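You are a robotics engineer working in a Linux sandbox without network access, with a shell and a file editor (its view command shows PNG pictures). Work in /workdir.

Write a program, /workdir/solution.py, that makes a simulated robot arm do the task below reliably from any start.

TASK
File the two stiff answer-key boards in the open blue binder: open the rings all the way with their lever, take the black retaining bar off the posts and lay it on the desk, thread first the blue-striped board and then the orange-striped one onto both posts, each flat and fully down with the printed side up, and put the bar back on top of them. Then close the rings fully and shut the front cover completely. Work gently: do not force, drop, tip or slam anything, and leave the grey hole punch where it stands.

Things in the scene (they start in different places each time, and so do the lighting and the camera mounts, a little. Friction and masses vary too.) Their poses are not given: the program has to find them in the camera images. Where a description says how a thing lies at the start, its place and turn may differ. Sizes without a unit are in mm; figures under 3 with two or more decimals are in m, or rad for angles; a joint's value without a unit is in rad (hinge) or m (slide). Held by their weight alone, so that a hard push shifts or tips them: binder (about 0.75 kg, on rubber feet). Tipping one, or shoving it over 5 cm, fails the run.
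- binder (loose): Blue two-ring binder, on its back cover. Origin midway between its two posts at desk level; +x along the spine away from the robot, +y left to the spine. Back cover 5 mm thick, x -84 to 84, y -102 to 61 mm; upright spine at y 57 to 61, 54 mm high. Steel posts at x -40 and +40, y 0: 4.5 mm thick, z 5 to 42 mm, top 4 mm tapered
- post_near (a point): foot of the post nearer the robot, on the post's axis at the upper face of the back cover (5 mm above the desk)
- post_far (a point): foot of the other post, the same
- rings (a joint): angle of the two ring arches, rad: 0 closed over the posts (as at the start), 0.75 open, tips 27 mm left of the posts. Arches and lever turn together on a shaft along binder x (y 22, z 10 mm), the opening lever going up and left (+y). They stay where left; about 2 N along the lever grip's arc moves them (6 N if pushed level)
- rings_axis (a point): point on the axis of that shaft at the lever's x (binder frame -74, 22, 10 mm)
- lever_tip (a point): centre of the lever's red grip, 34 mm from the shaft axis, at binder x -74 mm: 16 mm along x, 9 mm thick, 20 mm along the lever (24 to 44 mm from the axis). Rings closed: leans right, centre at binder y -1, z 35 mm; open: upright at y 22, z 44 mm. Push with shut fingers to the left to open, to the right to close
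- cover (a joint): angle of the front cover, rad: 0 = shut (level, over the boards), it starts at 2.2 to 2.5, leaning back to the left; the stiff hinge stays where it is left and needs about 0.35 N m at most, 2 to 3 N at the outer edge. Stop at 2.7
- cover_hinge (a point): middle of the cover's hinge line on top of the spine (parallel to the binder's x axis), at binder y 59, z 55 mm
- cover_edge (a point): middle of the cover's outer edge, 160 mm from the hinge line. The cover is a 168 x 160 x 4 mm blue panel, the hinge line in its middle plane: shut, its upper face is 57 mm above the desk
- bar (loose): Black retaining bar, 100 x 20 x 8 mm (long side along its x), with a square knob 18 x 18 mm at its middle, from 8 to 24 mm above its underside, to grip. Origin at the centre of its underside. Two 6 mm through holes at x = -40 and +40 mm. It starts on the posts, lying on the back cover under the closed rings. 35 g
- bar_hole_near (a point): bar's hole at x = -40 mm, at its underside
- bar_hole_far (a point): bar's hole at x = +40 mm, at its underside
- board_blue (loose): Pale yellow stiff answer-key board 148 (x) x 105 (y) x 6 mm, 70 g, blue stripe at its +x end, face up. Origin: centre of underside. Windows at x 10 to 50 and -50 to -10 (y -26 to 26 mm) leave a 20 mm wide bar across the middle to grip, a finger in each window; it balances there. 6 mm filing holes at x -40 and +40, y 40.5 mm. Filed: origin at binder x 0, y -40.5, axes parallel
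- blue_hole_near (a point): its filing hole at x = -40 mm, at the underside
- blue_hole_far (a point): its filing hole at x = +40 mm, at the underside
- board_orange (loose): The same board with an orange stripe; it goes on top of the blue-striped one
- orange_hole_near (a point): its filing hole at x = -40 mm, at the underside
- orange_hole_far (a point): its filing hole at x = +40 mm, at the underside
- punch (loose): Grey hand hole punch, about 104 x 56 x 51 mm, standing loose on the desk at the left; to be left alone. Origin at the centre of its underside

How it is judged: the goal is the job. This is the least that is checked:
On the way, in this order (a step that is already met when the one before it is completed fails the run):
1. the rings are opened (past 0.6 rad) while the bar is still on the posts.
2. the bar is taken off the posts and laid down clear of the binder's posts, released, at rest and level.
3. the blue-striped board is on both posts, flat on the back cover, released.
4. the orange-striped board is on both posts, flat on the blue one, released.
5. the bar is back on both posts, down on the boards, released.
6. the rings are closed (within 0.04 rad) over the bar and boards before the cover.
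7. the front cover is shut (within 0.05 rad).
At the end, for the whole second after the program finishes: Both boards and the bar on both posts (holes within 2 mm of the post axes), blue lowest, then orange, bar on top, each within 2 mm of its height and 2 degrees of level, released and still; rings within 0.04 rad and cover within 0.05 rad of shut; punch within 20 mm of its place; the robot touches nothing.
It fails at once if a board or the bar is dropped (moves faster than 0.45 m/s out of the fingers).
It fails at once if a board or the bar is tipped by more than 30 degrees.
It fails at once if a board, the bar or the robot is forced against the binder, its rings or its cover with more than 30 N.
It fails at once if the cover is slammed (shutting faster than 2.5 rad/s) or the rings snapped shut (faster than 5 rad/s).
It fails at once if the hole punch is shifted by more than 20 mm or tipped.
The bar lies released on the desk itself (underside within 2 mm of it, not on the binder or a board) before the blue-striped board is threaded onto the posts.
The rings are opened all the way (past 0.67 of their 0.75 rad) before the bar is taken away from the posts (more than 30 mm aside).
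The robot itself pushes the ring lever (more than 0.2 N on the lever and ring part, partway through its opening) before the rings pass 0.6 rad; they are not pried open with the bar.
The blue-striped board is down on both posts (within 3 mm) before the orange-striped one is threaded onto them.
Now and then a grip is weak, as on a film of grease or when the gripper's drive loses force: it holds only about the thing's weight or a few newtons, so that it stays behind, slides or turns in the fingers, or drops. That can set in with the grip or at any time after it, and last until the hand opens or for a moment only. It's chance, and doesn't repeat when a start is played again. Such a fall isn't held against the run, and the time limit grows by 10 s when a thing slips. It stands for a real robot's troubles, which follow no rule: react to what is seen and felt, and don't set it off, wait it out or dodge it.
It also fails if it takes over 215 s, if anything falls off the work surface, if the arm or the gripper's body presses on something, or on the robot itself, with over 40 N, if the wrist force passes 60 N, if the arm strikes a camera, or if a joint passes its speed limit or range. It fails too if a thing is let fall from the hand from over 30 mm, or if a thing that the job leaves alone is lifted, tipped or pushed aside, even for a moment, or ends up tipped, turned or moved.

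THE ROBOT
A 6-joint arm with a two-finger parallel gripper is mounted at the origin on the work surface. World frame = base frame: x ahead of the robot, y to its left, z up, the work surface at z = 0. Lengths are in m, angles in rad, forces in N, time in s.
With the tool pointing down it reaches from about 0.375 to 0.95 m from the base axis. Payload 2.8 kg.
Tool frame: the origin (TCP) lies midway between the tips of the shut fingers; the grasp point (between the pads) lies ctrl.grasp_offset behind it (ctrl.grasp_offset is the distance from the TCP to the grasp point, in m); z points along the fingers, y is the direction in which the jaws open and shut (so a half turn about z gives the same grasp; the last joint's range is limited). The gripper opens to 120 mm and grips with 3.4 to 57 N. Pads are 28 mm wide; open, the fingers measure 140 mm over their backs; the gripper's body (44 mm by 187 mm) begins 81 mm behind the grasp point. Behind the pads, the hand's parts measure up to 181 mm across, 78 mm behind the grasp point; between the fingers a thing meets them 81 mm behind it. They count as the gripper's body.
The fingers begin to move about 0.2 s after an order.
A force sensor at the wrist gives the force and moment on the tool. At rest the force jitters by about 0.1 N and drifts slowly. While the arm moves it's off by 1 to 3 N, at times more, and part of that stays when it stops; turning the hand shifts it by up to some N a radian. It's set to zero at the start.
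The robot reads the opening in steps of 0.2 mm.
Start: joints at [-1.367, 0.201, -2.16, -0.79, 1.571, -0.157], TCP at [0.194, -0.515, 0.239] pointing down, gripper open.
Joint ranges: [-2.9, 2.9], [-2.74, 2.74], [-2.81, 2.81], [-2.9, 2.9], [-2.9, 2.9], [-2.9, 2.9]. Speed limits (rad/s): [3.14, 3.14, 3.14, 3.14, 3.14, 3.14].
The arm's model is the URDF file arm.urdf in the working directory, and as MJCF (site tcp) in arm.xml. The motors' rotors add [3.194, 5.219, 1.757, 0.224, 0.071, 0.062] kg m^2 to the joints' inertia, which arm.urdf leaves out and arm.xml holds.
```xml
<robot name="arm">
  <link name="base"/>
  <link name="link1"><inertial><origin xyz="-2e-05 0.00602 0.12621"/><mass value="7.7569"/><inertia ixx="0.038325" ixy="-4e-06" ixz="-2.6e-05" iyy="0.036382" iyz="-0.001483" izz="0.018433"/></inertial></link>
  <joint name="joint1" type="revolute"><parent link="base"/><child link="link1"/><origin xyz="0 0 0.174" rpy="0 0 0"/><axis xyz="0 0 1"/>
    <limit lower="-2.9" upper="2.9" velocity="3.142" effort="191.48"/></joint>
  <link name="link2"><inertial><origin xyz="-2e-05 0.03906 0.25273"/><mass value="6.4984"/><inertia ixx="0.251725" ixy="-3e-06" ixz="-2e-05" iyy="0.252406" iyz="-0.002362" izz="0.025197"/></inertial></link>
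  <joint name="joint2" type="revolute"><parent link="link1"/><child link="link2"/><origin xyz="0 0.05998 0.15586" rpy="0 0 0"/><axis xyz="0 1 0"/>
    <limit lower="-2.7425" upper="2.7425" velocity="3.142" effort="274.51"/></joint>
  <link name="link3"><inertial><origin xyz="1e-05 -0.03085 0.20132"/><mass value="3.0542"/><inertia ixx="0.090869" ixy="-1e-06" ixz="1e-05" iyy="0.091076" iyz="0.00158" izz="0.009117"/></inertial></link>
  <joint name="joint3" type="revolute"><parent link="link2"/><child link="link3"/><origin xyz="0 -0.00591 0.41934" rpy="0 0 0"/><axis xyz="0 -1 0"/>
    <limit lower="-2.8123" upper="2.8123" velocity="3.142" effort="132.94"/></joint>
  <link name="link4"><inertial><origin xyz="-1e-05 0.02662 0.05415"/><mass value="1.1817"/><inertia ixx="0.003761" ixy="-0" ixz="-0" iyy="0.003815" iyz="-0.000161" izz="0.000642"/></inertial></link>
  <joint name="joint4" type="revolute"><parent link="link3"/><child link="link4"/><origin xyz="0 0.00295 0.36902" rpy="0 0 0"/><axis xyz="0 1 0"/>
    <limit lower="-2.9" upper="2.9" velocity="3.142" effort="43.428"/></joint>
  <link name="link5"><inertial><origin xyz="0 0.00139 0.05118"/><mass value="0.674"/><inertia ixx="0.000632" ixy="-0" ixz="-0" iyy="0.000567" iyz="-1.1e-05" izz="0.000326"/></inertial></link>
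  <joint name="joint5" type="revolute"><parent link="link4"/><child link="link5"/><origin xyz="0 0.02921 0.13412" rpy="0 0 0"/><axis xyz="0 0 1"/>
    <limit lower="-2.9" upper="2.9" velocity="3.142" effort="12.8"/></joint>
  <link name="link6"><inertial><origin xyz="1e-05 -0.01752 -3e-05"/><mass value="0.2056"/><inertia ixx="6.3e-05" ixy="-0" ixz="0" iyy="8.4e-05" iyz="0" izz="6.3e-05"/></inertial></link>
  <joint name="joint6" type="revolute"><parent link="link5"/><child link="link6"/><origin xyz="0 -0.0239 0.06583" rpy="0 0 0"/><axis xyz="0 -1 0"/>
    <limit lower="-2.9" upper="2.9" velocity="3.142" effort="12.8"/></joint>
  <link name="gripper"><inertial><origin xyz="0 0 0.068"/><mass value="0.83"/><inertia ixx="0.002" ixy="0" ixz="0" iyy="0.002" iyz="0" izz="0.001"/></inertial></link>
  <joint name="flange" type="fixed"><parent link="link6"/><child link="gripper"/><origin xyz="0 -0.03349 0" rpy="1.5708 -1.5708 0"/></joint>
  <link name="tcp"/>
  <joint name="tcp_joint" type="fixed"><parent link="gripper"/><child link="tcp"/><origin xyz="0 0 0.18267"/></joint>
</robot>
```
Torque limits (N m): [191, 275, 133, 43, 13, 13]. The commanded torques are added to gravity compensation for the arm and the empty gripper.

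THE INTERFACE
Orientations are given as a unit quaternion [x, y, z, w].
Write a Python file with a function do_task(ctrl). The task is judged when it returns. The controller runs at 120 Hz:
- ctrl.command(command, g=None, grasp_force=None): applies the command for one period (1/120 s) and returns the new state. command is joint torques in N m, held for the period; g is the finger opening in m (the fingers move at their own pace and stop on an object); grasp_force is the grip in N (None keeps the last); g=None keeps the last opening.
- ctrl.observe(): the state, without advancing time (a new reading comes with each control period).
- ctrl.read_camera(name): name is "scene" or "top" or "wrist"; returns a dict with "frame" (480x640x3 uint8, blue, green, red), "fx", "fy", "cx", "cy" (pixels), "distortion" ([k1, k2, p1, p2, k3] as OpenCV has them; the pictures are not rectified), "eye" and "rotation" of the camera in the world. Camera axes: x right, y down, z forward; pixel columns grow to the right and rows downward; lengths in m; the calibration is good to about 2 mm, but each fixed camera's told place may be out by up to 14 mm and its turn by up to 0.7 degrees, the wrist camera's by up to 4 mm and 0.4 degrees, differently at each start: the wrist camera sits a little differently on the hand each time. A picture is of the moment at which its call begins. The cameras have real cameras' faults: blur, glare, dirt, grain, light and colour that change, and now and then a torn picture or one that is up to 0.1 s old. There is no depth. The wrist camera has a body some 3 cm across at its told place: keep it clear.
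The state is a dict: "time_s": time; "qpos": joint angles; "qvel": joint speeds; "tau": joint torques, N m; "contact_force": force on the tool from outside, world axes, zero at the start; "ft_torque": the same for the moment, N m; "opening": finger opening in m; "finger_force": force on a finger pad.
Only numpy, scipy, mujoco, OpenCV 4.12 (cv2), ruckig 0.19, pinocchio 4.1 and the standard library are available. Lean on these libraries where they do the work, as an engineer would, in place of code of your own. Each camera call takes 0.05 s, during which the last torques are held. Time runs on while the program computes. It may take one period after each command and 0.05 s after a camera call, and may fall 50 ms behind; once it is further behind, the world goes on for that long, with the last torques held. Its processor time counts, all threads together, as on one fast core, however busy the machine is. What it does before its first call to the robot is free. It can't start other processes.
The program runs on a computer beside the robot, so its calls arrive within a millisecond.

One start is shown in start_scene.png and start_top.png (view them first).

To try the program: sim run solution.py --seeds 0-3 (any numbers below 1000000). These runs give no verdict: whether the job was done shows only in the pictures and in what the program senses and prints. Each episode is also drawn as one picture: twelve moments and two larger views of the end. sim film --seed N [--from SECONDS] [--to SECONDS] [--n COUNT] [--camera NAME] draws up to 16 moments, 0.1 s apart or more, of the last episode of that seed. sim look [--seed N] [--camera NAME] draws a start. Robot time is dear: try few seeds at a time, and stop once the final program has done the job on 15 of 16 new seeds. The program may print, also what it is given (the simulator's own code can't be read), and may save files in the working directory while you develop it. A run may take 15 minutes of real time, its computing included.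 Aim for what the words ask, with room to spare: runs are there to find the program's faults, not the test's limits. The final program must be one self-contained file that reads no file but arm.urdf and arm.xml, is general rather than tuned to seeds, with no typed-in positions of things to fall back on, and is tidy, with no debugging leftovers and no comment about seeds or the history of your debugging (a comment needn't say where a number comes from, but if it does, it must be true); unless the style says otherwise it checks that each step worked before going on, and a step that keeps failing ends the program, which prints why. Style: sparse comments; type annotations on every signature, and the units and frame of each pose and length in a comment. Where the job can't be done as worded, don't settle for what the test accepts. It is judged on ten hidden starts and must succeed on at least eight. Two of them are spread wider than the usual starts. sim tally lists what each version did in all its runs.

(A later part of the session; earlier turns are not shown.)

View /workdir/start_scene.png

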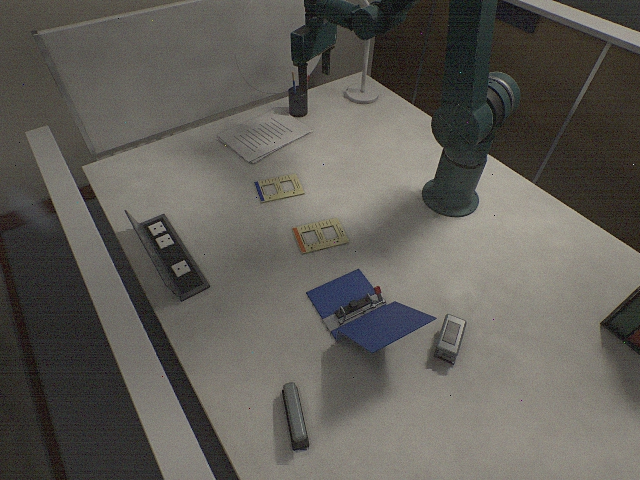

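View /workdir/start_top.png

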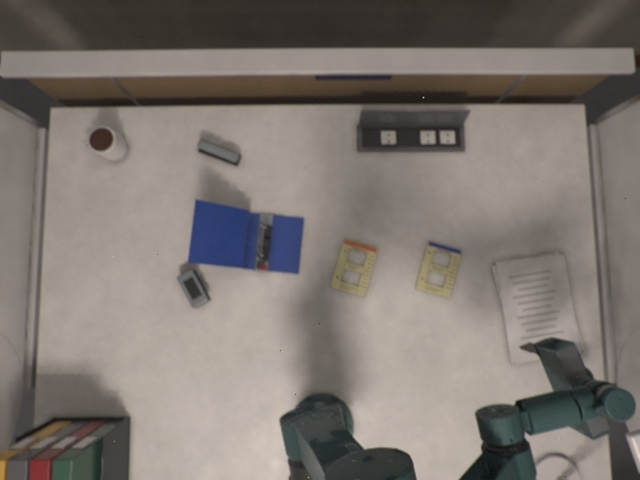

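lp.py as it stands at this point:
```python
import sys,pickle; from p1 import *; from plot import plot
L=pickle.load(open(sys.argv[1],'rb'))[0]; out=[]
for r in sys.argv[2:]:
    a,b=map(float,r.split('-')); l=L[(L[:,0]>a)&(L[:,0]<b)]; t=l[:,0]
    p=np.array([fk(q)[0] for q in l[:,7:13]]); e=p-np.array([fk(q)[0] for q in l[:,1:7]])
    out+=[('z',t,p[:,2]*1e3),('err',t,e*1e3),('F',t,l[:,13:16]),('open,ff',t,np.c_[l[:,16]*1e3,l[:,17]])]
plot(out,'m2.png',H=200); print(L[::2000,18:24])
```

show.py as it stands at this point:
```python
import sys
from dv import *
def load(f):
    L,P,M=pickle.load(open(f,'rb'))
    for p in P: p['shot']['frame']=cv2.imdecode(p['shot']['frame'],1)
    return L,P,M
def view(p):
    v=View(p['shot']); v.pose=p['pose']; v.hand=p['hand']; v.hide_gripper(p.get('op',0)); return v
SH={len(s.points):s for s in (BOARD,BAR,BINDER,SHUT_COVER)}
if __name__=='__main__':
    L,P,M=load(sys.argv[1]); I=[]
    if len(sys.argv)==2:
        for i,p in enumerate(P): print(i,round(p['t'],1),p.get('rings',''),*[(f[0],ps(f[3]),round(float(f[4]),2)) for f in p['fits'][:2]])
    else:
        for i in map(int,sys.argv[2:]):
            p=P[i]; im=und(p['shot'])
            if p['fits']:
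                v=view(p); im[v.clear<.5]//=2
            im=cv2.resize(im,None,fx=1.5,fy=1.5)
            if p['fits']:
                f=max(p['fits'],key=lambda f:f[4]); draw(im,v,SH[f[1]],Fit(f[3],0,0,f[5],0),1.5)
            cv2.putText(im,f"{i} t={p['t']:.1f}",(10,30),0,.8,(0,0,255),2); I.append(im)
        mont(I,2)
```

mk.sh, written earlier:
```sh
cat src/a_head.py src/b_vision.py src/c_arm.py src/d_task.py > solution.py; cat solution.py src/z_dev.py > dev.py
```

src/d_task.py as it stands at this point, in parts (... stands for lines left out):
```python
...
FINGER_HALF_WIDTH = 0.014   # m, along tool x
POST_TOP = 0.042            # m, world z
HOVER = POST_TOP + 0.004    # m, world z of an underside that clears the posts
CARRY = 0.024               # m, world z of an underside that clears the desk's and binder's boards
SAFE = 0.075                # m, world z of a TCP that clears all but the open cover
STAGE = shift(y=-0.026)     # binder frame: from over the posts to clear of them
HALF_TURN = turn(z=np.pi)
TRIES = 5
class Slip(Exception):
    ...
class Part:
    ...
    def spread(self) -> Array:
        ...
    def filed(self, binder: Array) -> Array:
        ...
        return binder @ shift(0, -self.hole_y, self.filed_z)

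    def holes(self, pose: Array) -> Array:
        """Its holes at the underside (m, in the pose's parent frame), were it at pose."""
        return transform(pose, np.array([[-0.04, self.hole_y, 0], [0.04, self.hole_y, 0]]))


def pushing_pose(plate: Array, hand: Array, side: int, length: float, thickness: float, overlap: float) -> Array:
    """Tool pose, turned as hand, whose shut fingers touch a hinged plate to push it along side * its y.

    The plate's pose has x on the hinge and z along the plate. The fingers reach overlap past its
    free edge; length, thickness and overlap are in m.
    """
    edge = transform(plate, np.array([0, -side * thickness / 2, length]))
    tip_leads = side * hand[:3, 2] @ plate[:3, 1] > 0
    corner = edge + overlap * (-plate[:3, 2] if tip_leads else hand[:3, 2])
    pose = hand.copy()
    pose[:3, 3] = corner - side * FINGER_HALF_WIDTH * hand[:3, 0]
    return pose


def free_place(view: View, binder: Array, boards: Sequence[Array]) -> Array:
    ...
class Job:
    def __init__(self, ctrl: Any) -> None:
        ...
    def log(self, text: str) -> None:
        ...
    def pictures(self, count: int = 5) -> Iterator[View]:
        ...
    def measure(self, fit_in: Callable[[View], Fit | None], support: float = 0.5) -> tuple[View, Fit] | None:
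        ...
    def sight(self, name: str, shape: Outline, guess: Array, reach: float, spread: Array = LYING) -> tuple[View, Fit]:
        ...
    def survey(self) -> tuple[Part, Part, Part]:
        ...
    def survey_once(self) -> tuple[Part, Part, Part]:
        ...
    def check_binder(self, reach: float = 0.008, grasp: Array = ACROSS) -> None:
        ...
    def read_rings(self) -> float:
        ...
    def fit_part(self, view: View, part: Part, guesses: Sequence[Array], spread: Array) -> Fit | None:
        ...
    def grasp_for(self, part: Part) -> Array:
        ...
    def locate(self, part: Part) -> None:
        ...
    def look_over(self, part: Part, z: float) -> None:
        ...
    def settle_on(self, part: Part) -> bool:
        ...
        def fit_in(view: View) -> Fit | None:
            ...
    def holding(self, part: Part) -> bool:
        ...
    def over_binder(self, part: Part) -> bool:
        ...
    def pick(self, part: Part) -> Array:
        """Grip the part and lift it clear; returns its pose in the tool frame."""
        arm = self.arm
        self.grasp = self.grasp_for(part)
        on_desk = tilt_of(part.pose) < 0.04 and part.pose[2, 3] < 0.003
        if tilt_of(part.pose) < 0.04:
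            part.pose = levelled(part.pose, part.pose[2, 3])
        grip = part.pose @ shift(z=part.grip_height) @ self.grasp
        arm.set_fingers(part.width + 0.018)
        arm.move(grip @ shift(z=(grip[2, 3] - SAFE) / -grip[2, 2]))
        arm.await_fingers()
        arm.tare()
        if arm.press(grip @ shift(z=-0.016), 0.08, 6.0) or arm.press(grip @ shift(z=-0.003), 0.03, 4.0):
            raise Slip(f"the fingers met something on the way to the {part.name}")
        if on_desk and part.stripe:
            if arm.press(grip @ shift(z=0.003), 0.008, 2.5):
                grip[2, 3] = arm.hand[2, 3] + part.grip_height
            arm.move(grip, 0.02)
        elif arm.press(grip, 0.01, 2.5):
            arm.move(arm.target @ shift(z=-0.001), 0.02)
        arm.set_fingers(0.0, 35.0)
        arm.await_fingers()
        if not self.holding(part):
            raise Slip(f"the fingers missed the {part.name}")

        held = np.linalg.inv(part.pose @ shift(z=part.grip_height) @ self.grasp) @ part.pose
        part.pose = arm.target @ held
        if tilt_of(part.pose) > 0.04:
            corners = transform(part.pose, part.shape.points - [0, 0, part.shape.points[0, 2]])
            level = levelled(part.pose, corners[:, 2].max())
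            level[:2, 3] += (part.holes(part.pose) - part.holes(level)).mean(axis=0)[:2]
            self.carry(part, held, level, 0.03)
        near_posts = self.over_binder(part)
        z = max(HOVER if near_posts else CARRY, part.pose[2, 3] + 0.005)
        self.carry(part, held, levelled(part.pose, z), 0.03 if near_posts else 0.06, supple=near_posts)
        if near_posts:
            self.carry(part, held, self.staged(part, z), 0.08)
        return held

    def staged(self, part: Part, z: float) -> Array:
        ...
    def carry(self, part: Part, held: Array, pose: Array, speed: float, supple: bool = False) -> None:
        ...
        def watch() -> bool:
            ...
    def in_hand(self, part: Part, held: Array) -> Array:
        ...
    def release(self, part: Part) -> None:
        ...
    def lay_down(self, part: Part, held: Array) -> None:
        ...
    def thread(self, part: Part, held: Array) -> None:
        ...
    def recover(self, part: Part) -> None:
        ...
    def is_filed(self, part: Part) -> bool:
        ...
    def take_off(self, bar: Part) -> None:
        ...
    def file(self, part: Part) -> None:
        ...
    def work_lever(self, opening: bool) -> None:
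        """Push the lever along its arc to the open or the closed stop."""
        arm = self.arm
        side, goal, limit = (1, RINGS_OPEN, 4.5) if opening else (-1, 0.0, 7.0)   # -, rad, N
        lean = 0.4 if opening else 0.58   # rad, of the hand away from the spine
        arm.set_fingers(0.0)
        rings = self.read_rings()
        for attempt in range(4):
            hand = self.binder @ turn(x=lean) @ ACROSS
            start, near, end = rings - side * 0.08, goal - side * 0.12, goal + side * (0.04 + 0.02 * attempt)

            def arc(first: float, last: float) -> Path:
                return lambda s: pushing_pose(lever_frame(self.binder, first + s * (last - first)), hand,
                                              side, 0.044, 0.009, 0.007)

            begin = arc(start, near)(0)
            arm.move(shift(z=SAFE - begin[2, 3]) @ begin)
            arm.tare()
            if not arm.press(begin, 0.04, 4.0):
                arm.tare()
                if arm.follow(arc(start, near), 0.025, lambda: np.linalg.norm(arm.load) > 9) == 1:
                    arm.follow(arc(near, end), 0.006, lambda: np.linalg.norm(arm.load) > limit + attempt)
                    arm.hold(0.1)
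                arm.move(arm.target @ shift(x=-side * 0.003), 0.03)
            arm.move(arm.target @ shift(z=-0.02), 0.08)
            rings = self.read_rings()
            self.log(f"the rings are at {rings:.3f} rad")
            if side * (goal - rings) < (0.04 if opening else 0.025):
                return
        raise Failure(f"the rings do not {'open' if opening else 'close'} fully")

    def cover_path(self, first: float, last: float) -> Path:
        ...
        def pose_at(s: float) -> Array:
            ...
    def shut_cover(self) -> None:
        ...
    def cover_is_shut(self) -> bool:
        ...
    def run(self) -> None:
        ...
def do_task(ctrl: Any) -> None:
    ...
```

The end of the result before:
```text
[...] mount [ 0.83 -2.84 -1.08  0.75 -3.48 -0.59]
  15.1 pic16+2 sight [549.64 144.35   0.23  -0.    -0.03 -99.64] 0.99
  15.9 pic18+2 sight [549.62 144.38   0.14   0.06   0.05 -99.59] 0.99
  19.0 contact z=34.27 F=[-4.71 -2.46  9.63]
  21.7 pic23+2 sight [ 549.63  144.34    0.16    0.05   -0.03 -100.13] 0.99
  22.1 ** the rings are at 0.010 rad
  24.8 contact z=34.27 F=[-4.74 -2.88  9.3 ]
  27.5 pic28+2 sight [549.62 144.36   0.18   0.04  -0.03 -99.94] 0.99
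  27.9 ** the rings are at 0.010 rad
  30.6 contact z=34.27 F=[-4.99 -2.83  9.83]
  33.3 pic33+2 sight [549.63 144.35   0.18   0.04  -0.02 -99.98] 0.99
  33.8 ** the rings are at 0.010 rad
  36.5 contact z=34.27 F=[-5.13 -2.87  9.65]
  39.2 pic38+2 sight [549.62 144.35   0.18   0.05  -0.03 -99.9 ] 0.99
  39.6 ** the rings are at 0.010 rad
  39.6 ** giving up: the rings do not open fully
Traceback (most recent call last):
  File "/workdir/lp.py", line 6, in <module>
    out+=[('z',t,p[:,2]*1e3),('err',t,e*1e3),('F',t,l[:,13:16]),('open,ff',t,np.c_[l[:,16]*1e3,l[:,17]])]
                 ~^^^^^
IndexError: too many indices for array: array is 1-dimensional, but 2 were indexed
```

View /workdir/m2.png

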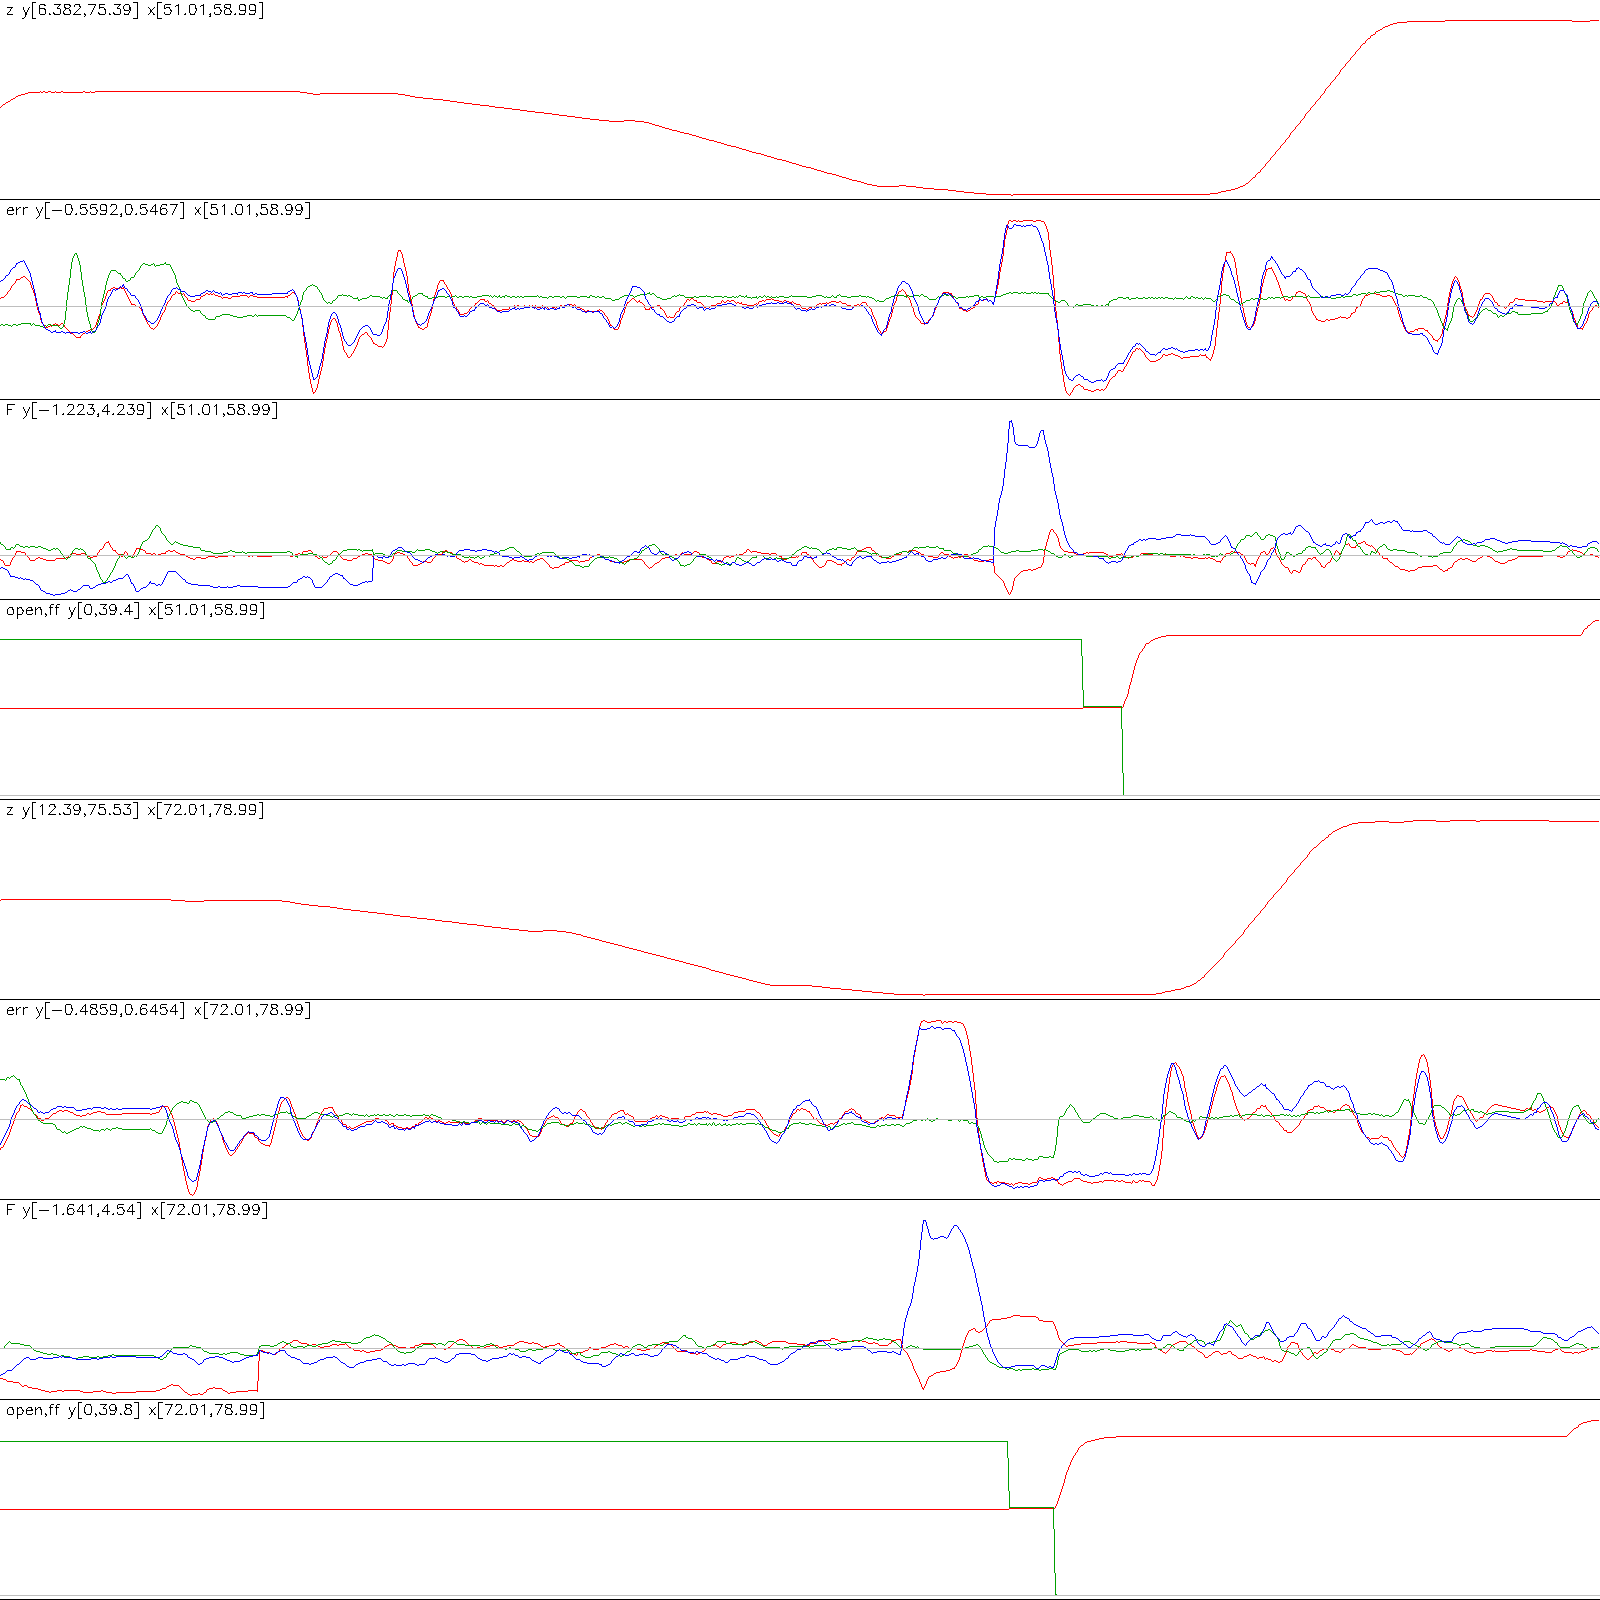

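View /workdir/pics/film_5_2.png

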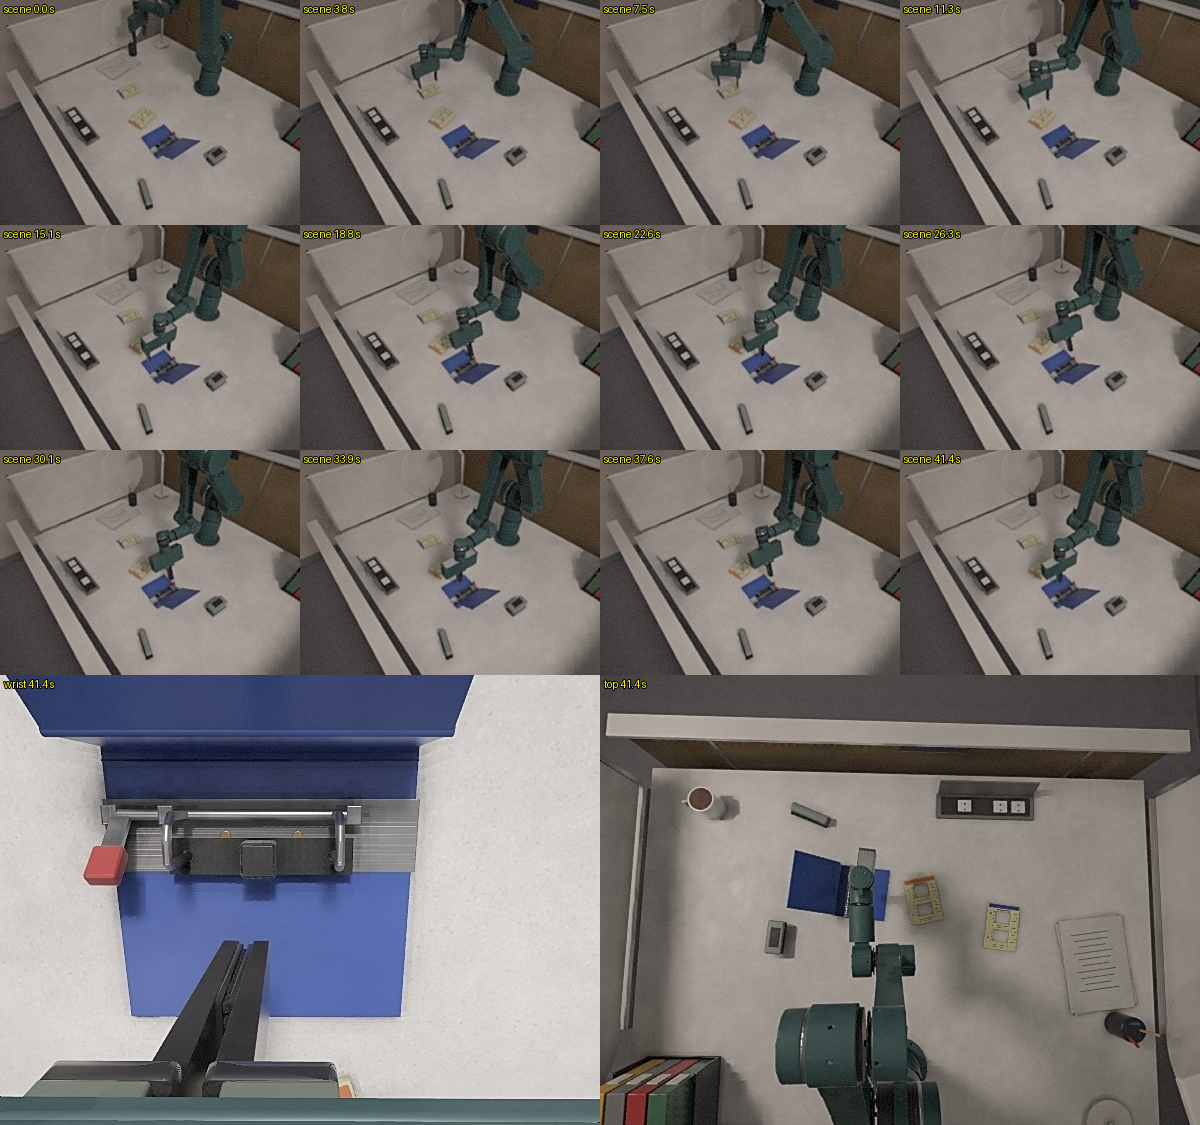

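```bash
cd /workdir; python3 - <<'E'
def rep(s,a,b):
    assert a in s,a
    return s.replace(a,b)
s=open('src/d_task.py').read()
s=rep(s,'arm.move(shift(z=SAFE - begin[2, 3]) @ begin)','arm.move(backed_off(begin, SAFE))')
s=rep(s,'arm.move(grip @ shift(z=(grip[2, 3] - SAFE) / -grip[2, 2]))','arm.move(backed_off(grip, SAFE))')
s=rep(s,'def pushing_pose','''def backed_off(hand: Array, z: float) -> Array:
    """A tool pose drawn back along the fingers to height z (m, world)."""
    return hand @ shift(z=(z - hand[2, 3]) / hand[2, 2])


def pushing_pose''')
open('src/d_task.py','w').write(s)
E
sh mk.sh; rm d/r_*; sim run dev.py --seeds 2; cat d/r_*.txt;  python3 lp.py d/r_*.pkl 17-26 96-130
```

```text
seed 2: ran (123.86 s, 0.62 s of it while the program computed)
  peaks (forces smoothed over 0.04 s; joint_speed as a share of its limit): {'wrist_N': 11.76, 'joint_speed': 0.56}
  printed:
      25.7 s  the rings are at 0.755 rad
      39.7 s  the bar lies on the desk
      61.7 s  the blue board is filed
      79.3 s  the orange board is filed
      97.5 s  the bar is filed
     107.5 s  the rings are at 0.015 rad
     122.0 s  the cover is shut
    tag 4102_325
seed 2 drawn, picture: /workdir/pics/film_6_2.png
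1 run
   3.0 pic2+2 sight [ 444.35 -329.13   -0.48   -2.07    1.03 -123.25] 0.87
   4.5 pic4+2 sight [ 444.65 -329.03   -0.94   -1.89    2.88 -123.41] 0.92
   6.5 pic6+2 sight [ 441.48 -331.72   -0.68   -0.66   -0.68 -123.06] 0.88
   8.4 pic8+2 sight [ 443.26 -335.33   -0.64   -3.08   -3.45 -122.25] 1.00
   9.9 pic10+2 sight [ 443.53 -335.4    -0.32   -1.73   -1.86 -122.91] 0.96
  12.0 pic12+2 sight [527.27 -78.1   -0.34  -2.82  -5.11 208.36] 1.00
  13.8 pic14+2 sight [549.43 141.24  -0.23  -1.38  -3.18 -99.61] 0.99
mount [ 0.87 -2.83 -1.07  0.8  -3.63 -0.67]
  15.1 pic16+2 sight [549.64 144.36   0.25  -0.    -0.03 -99.56] 0.99
  16.0 pic18+2 sight [549.61 144.38   0.16   0.05   0.03 -99.68] 0.99
  25.2 pic23+2 sight [ 549.69  145.48    0.26   -0.01   -0.03 -107.14] 0.95
  25.7 ** the rings are at 0.755 rad
  36.7 contact z=10.90 F=[ 0.06 -0.18  2.69]
  39.7 pic28+2 settle_on [179.93 -39.69  -0.24  -0.13   0.14   9.23] 0.85
  39.7 ** the bar lies on the desk
  41.5 pic30+2 sight [ 549.66  145.44    0.16    0.06   -0.01 -106.72] 0.93
  44.2 pic32+2 settle_on [ -53.74 -486.37   -0.64    0.8    -0.73  -15.66] 0.96
  47.9 contact z=0.04 F=[-0.95  1.21  4.47]
  49.7 pic34+2 in_hand [-0.16  0.05 -1.22 -5.29 -2.76 -1.06] 0.96
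  54.9 pic36+2 in_hand [-0.18  0.03 -1.26 -3.69 -3.36 -0.63] 0.92
  58.6 contact z=6.31 F=[0.04 0.28 3.32]
  61.1 pic38+2 sight [ 549.66  145.47    0.24    0.01   -0.02 -106.61] 0.94
  61.7 pic40+2 settle_on [ -0.28 -40.46   5.75   0.41   1.15  -0.04] 1.00
  61.7 ** the blue board is filed
  62.3 pic42+2 sight [ 549.64  145.44    0.19    0.03   -0.02 -106.7 ] 0.93
  64.2 pic44+2 settle_on [   1.23 -221.55   -0.33    3.39   -7.02  316.3 ] 1.00
  67.7 contact z=0.04 F=[-1.63  0.52  2.8 ]
  69.5 pic46+2 in_hand [-0.15  0.14 -1.09  0.66 -6.9  -1.53] 0.97
  72.9 pic48+2 in_hand [ 0.09 -0.65 -1.55 -2.65  4.03 -0.08] 0.67
  76.3 contact z=12.39 F=[ 0.17 -0.15  3.39]
  78.7 pic50+2 sight [ 549.66  145.46    0.41   -0.1    -0.06 -106.61] 0.93
  79.3 pic52+2 settle_on [ -0.25 -39.99  12.17  -4.46  -6.58   0.01] 0.90
  79.3 ** the orange board is filed
  80.0 pic54+2 sight [ 549.65  145.39    0.31   -0.05   -0.04 -106.88] 0.93
  81.8 pic56+2 settle_on [179.95 -39.68  -0.31  -0.55   0.47   7.63] 0.91
  86.9 pic58+2 in_hand [ -0.06   0.18 -10.77  -1.38  -2.33   1.43] 0.96
  90.5 pic60+2 in_hand [-0.24  0.52 -9.75 -6.58  0.49  0.62] 0.70
  93.6 contact z=28.30 F=[-0.41 -0.27  3.72]
  96.5 pic62+2 sight [ 549.66  145.42    0.35   -0.08   -0.07 -106.92] 0.93
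  97.5 pic64+2 settle_on [-0.35 -1.47 16.94 -0.39  0.18  1.21] 0.58
  97.5 ** the bar is filed
  98.4 pic66+2 sight [ 549.67  145.39    0.32   -0.05   -0.04 -106.92] 0.96
 107.1 pic71+2 sight [ 549.66  145.4     0.32   -0.04   -0.02 -106.83] 0.99
 107.5 ** the rings are at 0.015 rad
 122.0 pic76+2 cover_is_shut [ 0.07  0.07 -1.65 -0.   -0.13 -0.26] 1.00
 122.0 ** the cover is shut
[[10.     17.4     8.      3.      1.      0.78  ]
 [10.0626 17.4503  7.6029  2.89    0.9414  0.7872]
 [10.0155 17.6701  7.7782  2.9859  0.9233  0.7801]
 [10.0533 17.8272  7.6659  2.9148  0.9233  0.7891]
 [10.0882 17.7774  7.7344  2.8456  0.9233  0.7915]
 [ 9.9911 17.9312  7.7806  2.9043  0.9233  0.7816]
 [10.5242 17.5074  7.5554  2.9139  0.918   0.7869]
 [ 9.9266 17.6176  8.4074  2.7986  0.9774  0.7767]]
```

View /workdir/m2.png

```bash
cd /workdir; python3 show.py d/r_4102_325.pkl 60 64 71 76; sim film --seed 2 --from 109 --to 121 --n 12 --camera scene
```

View /workdir/m.png

View /workdir/pics/part_2_0.png

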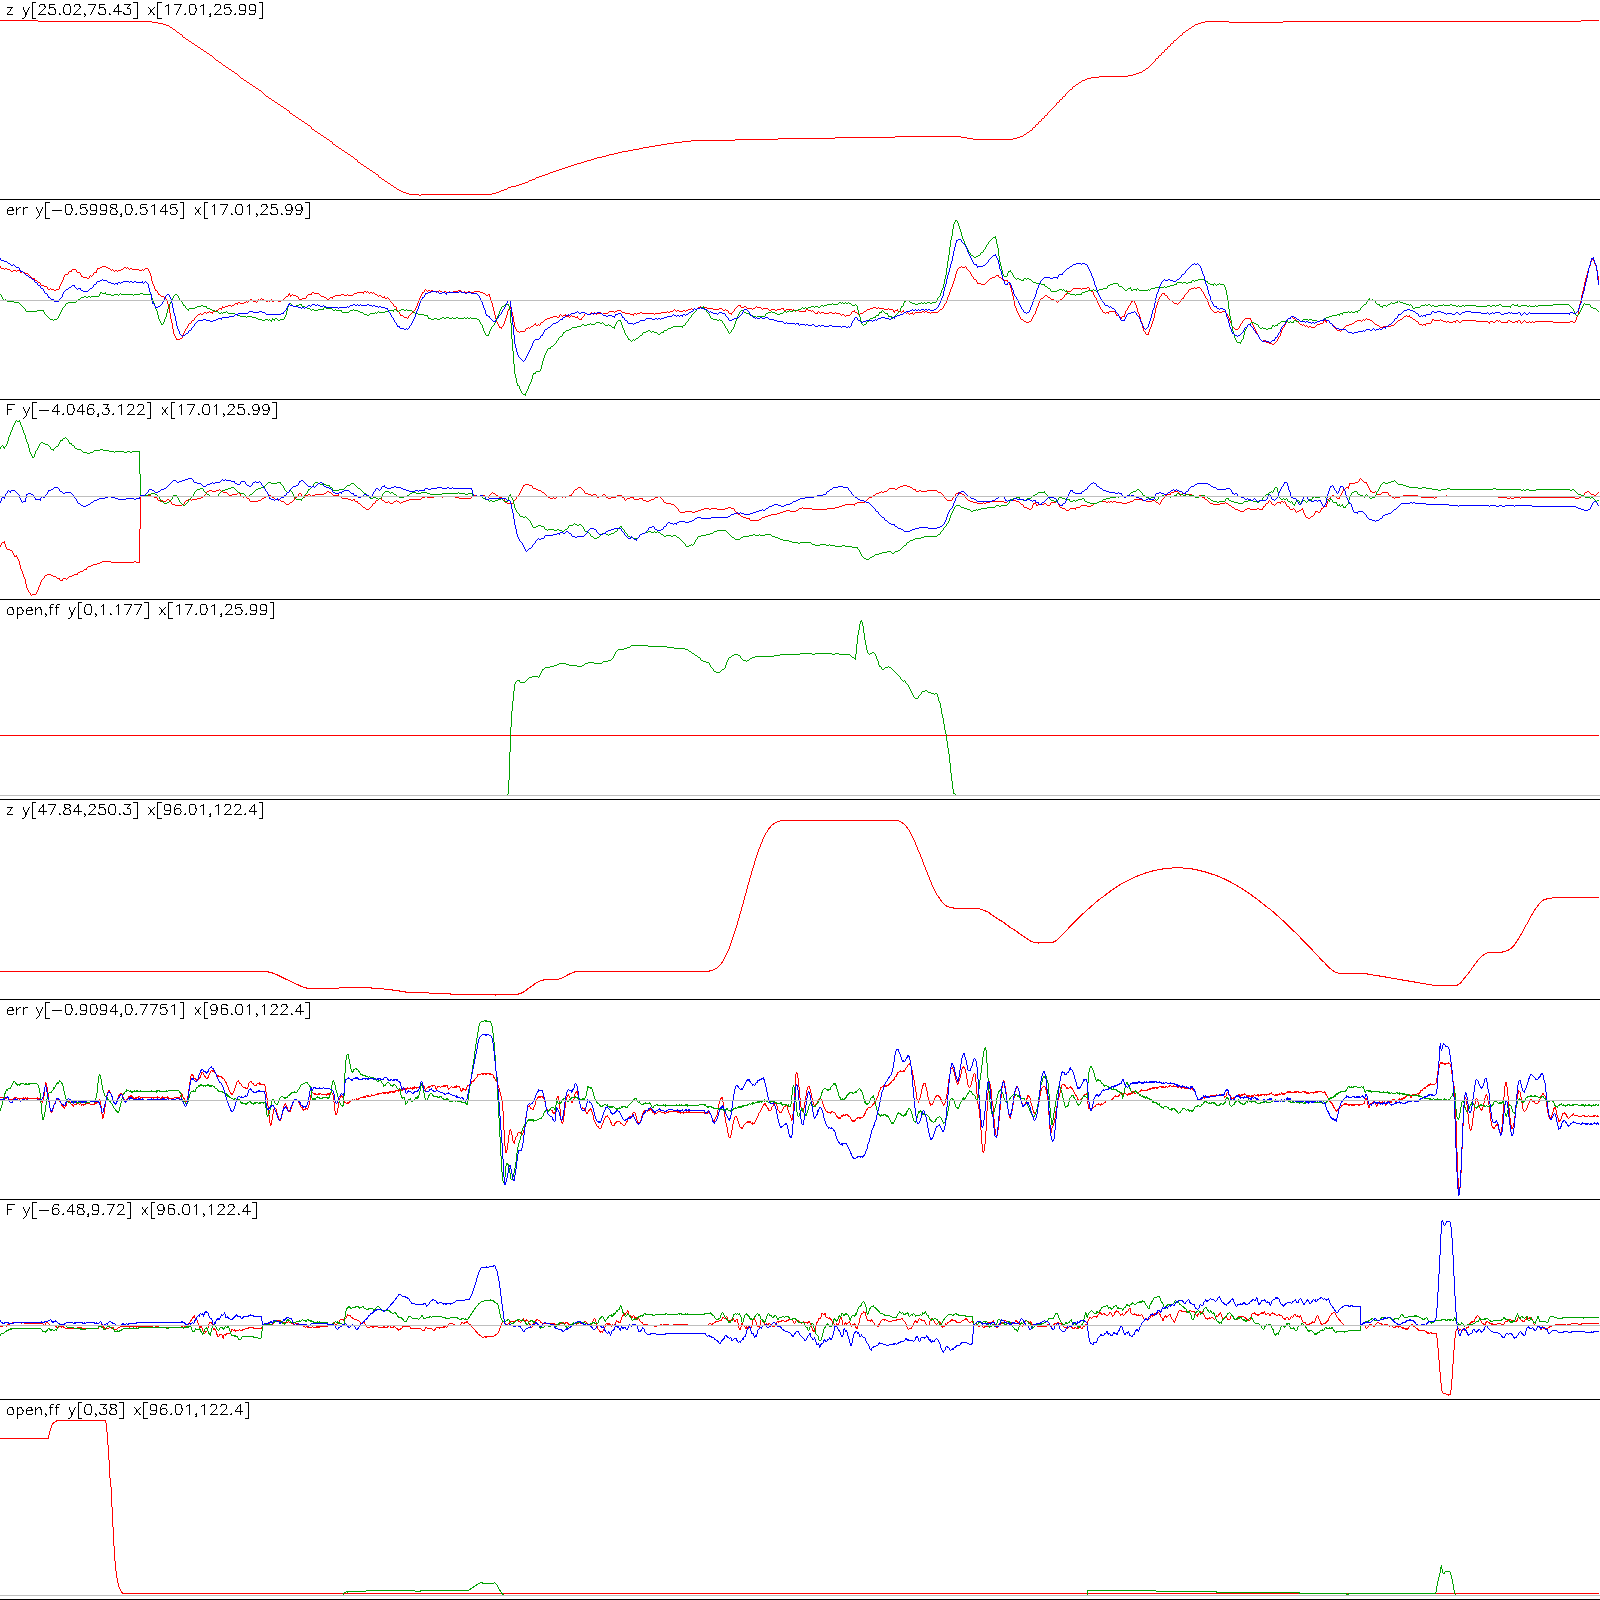

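```text
picture: /workdir/pics/part_1_2.png
```

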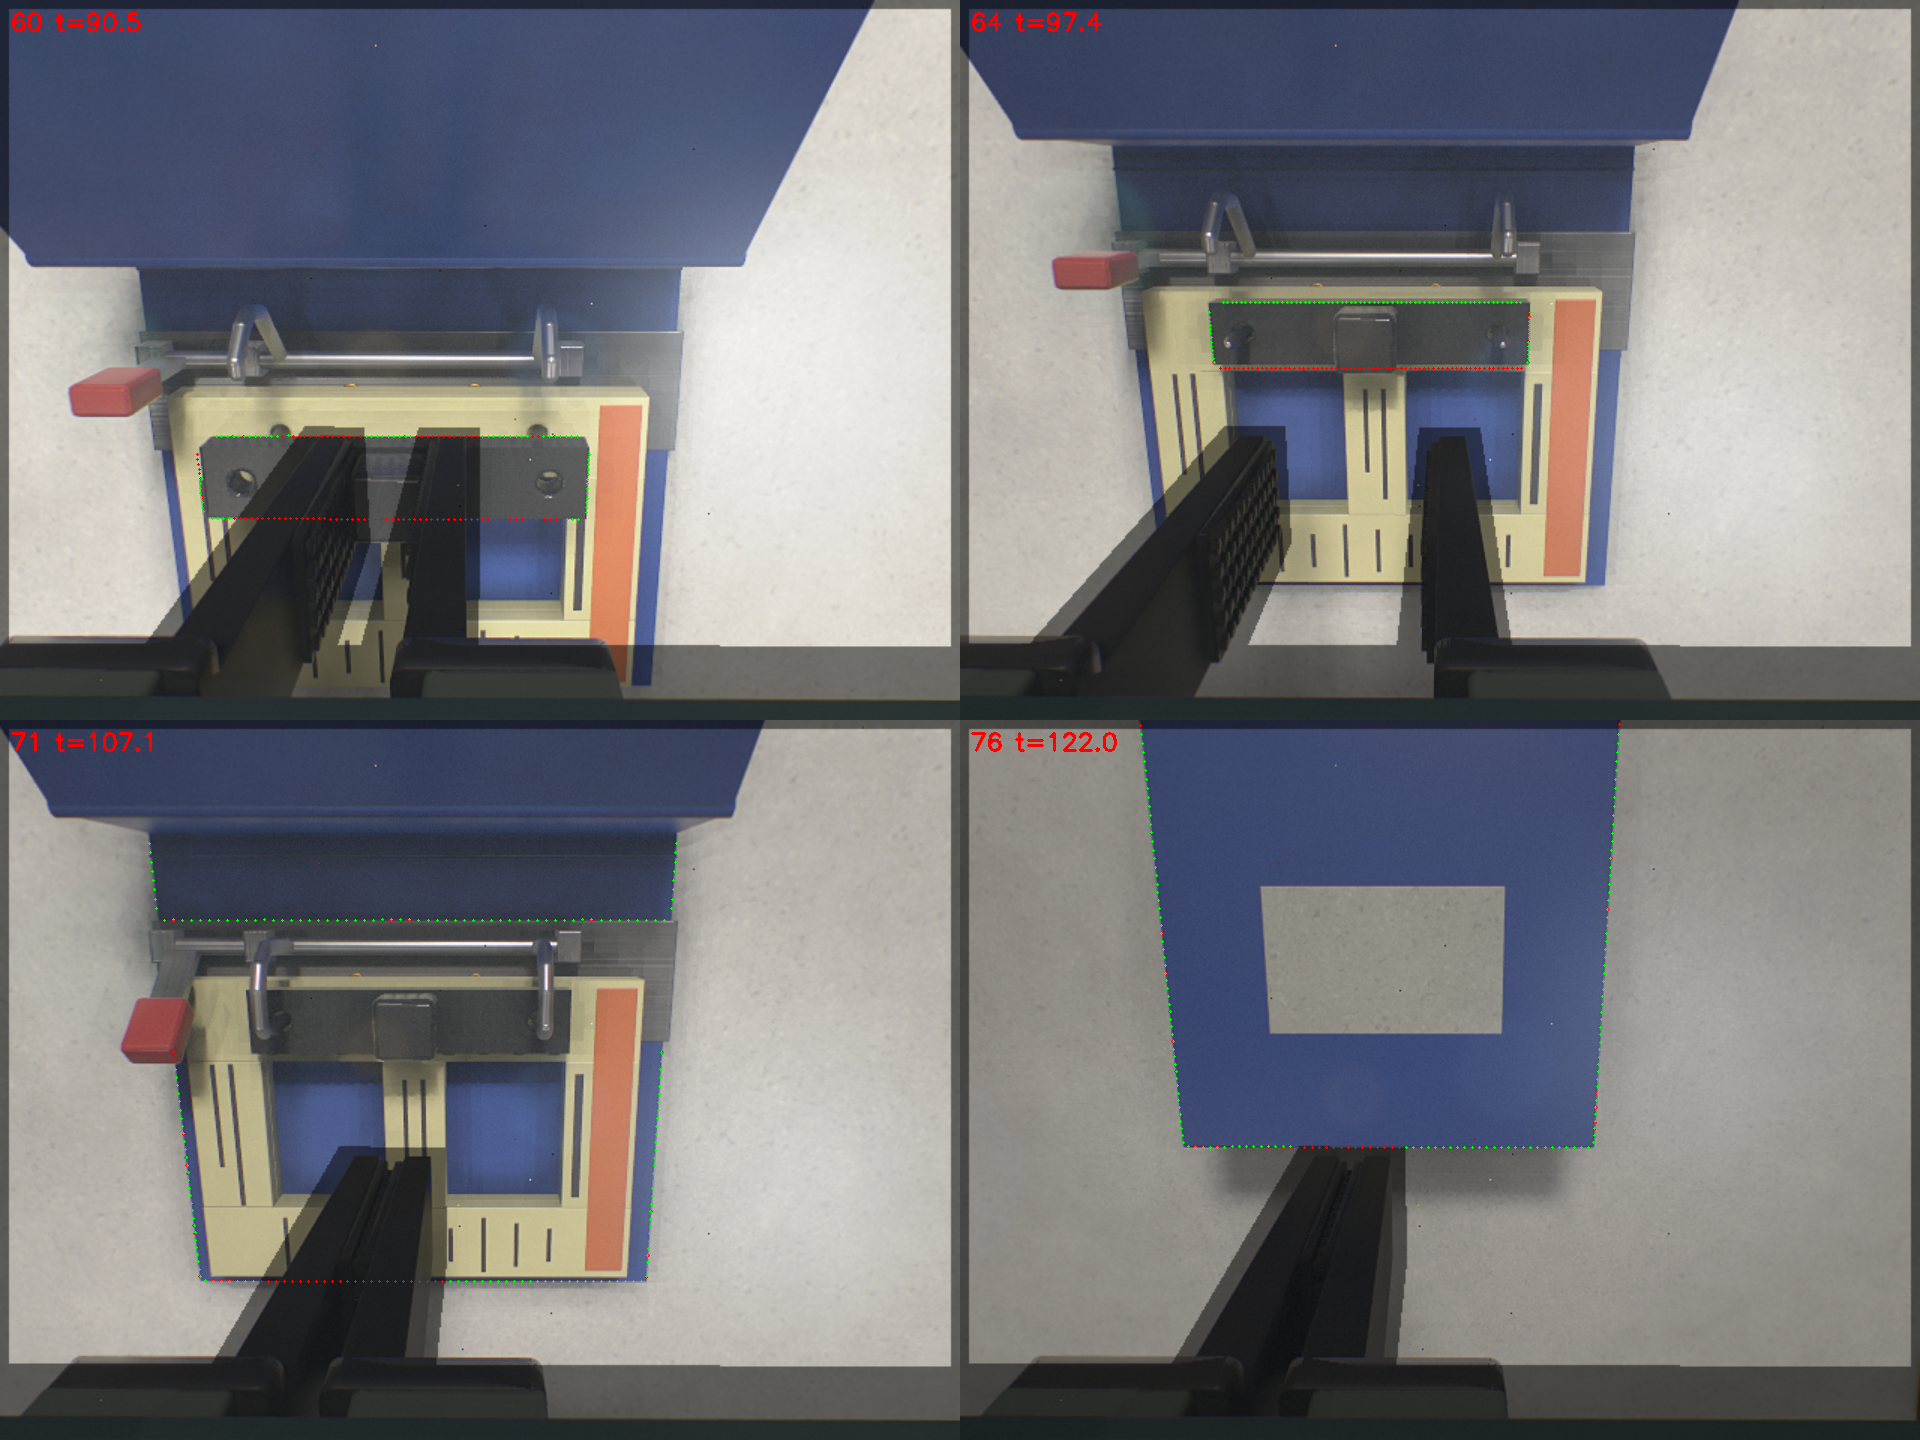

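```text
The path /workdir/pics/part_2_0.png does not exist. Please provide a valid path.
```

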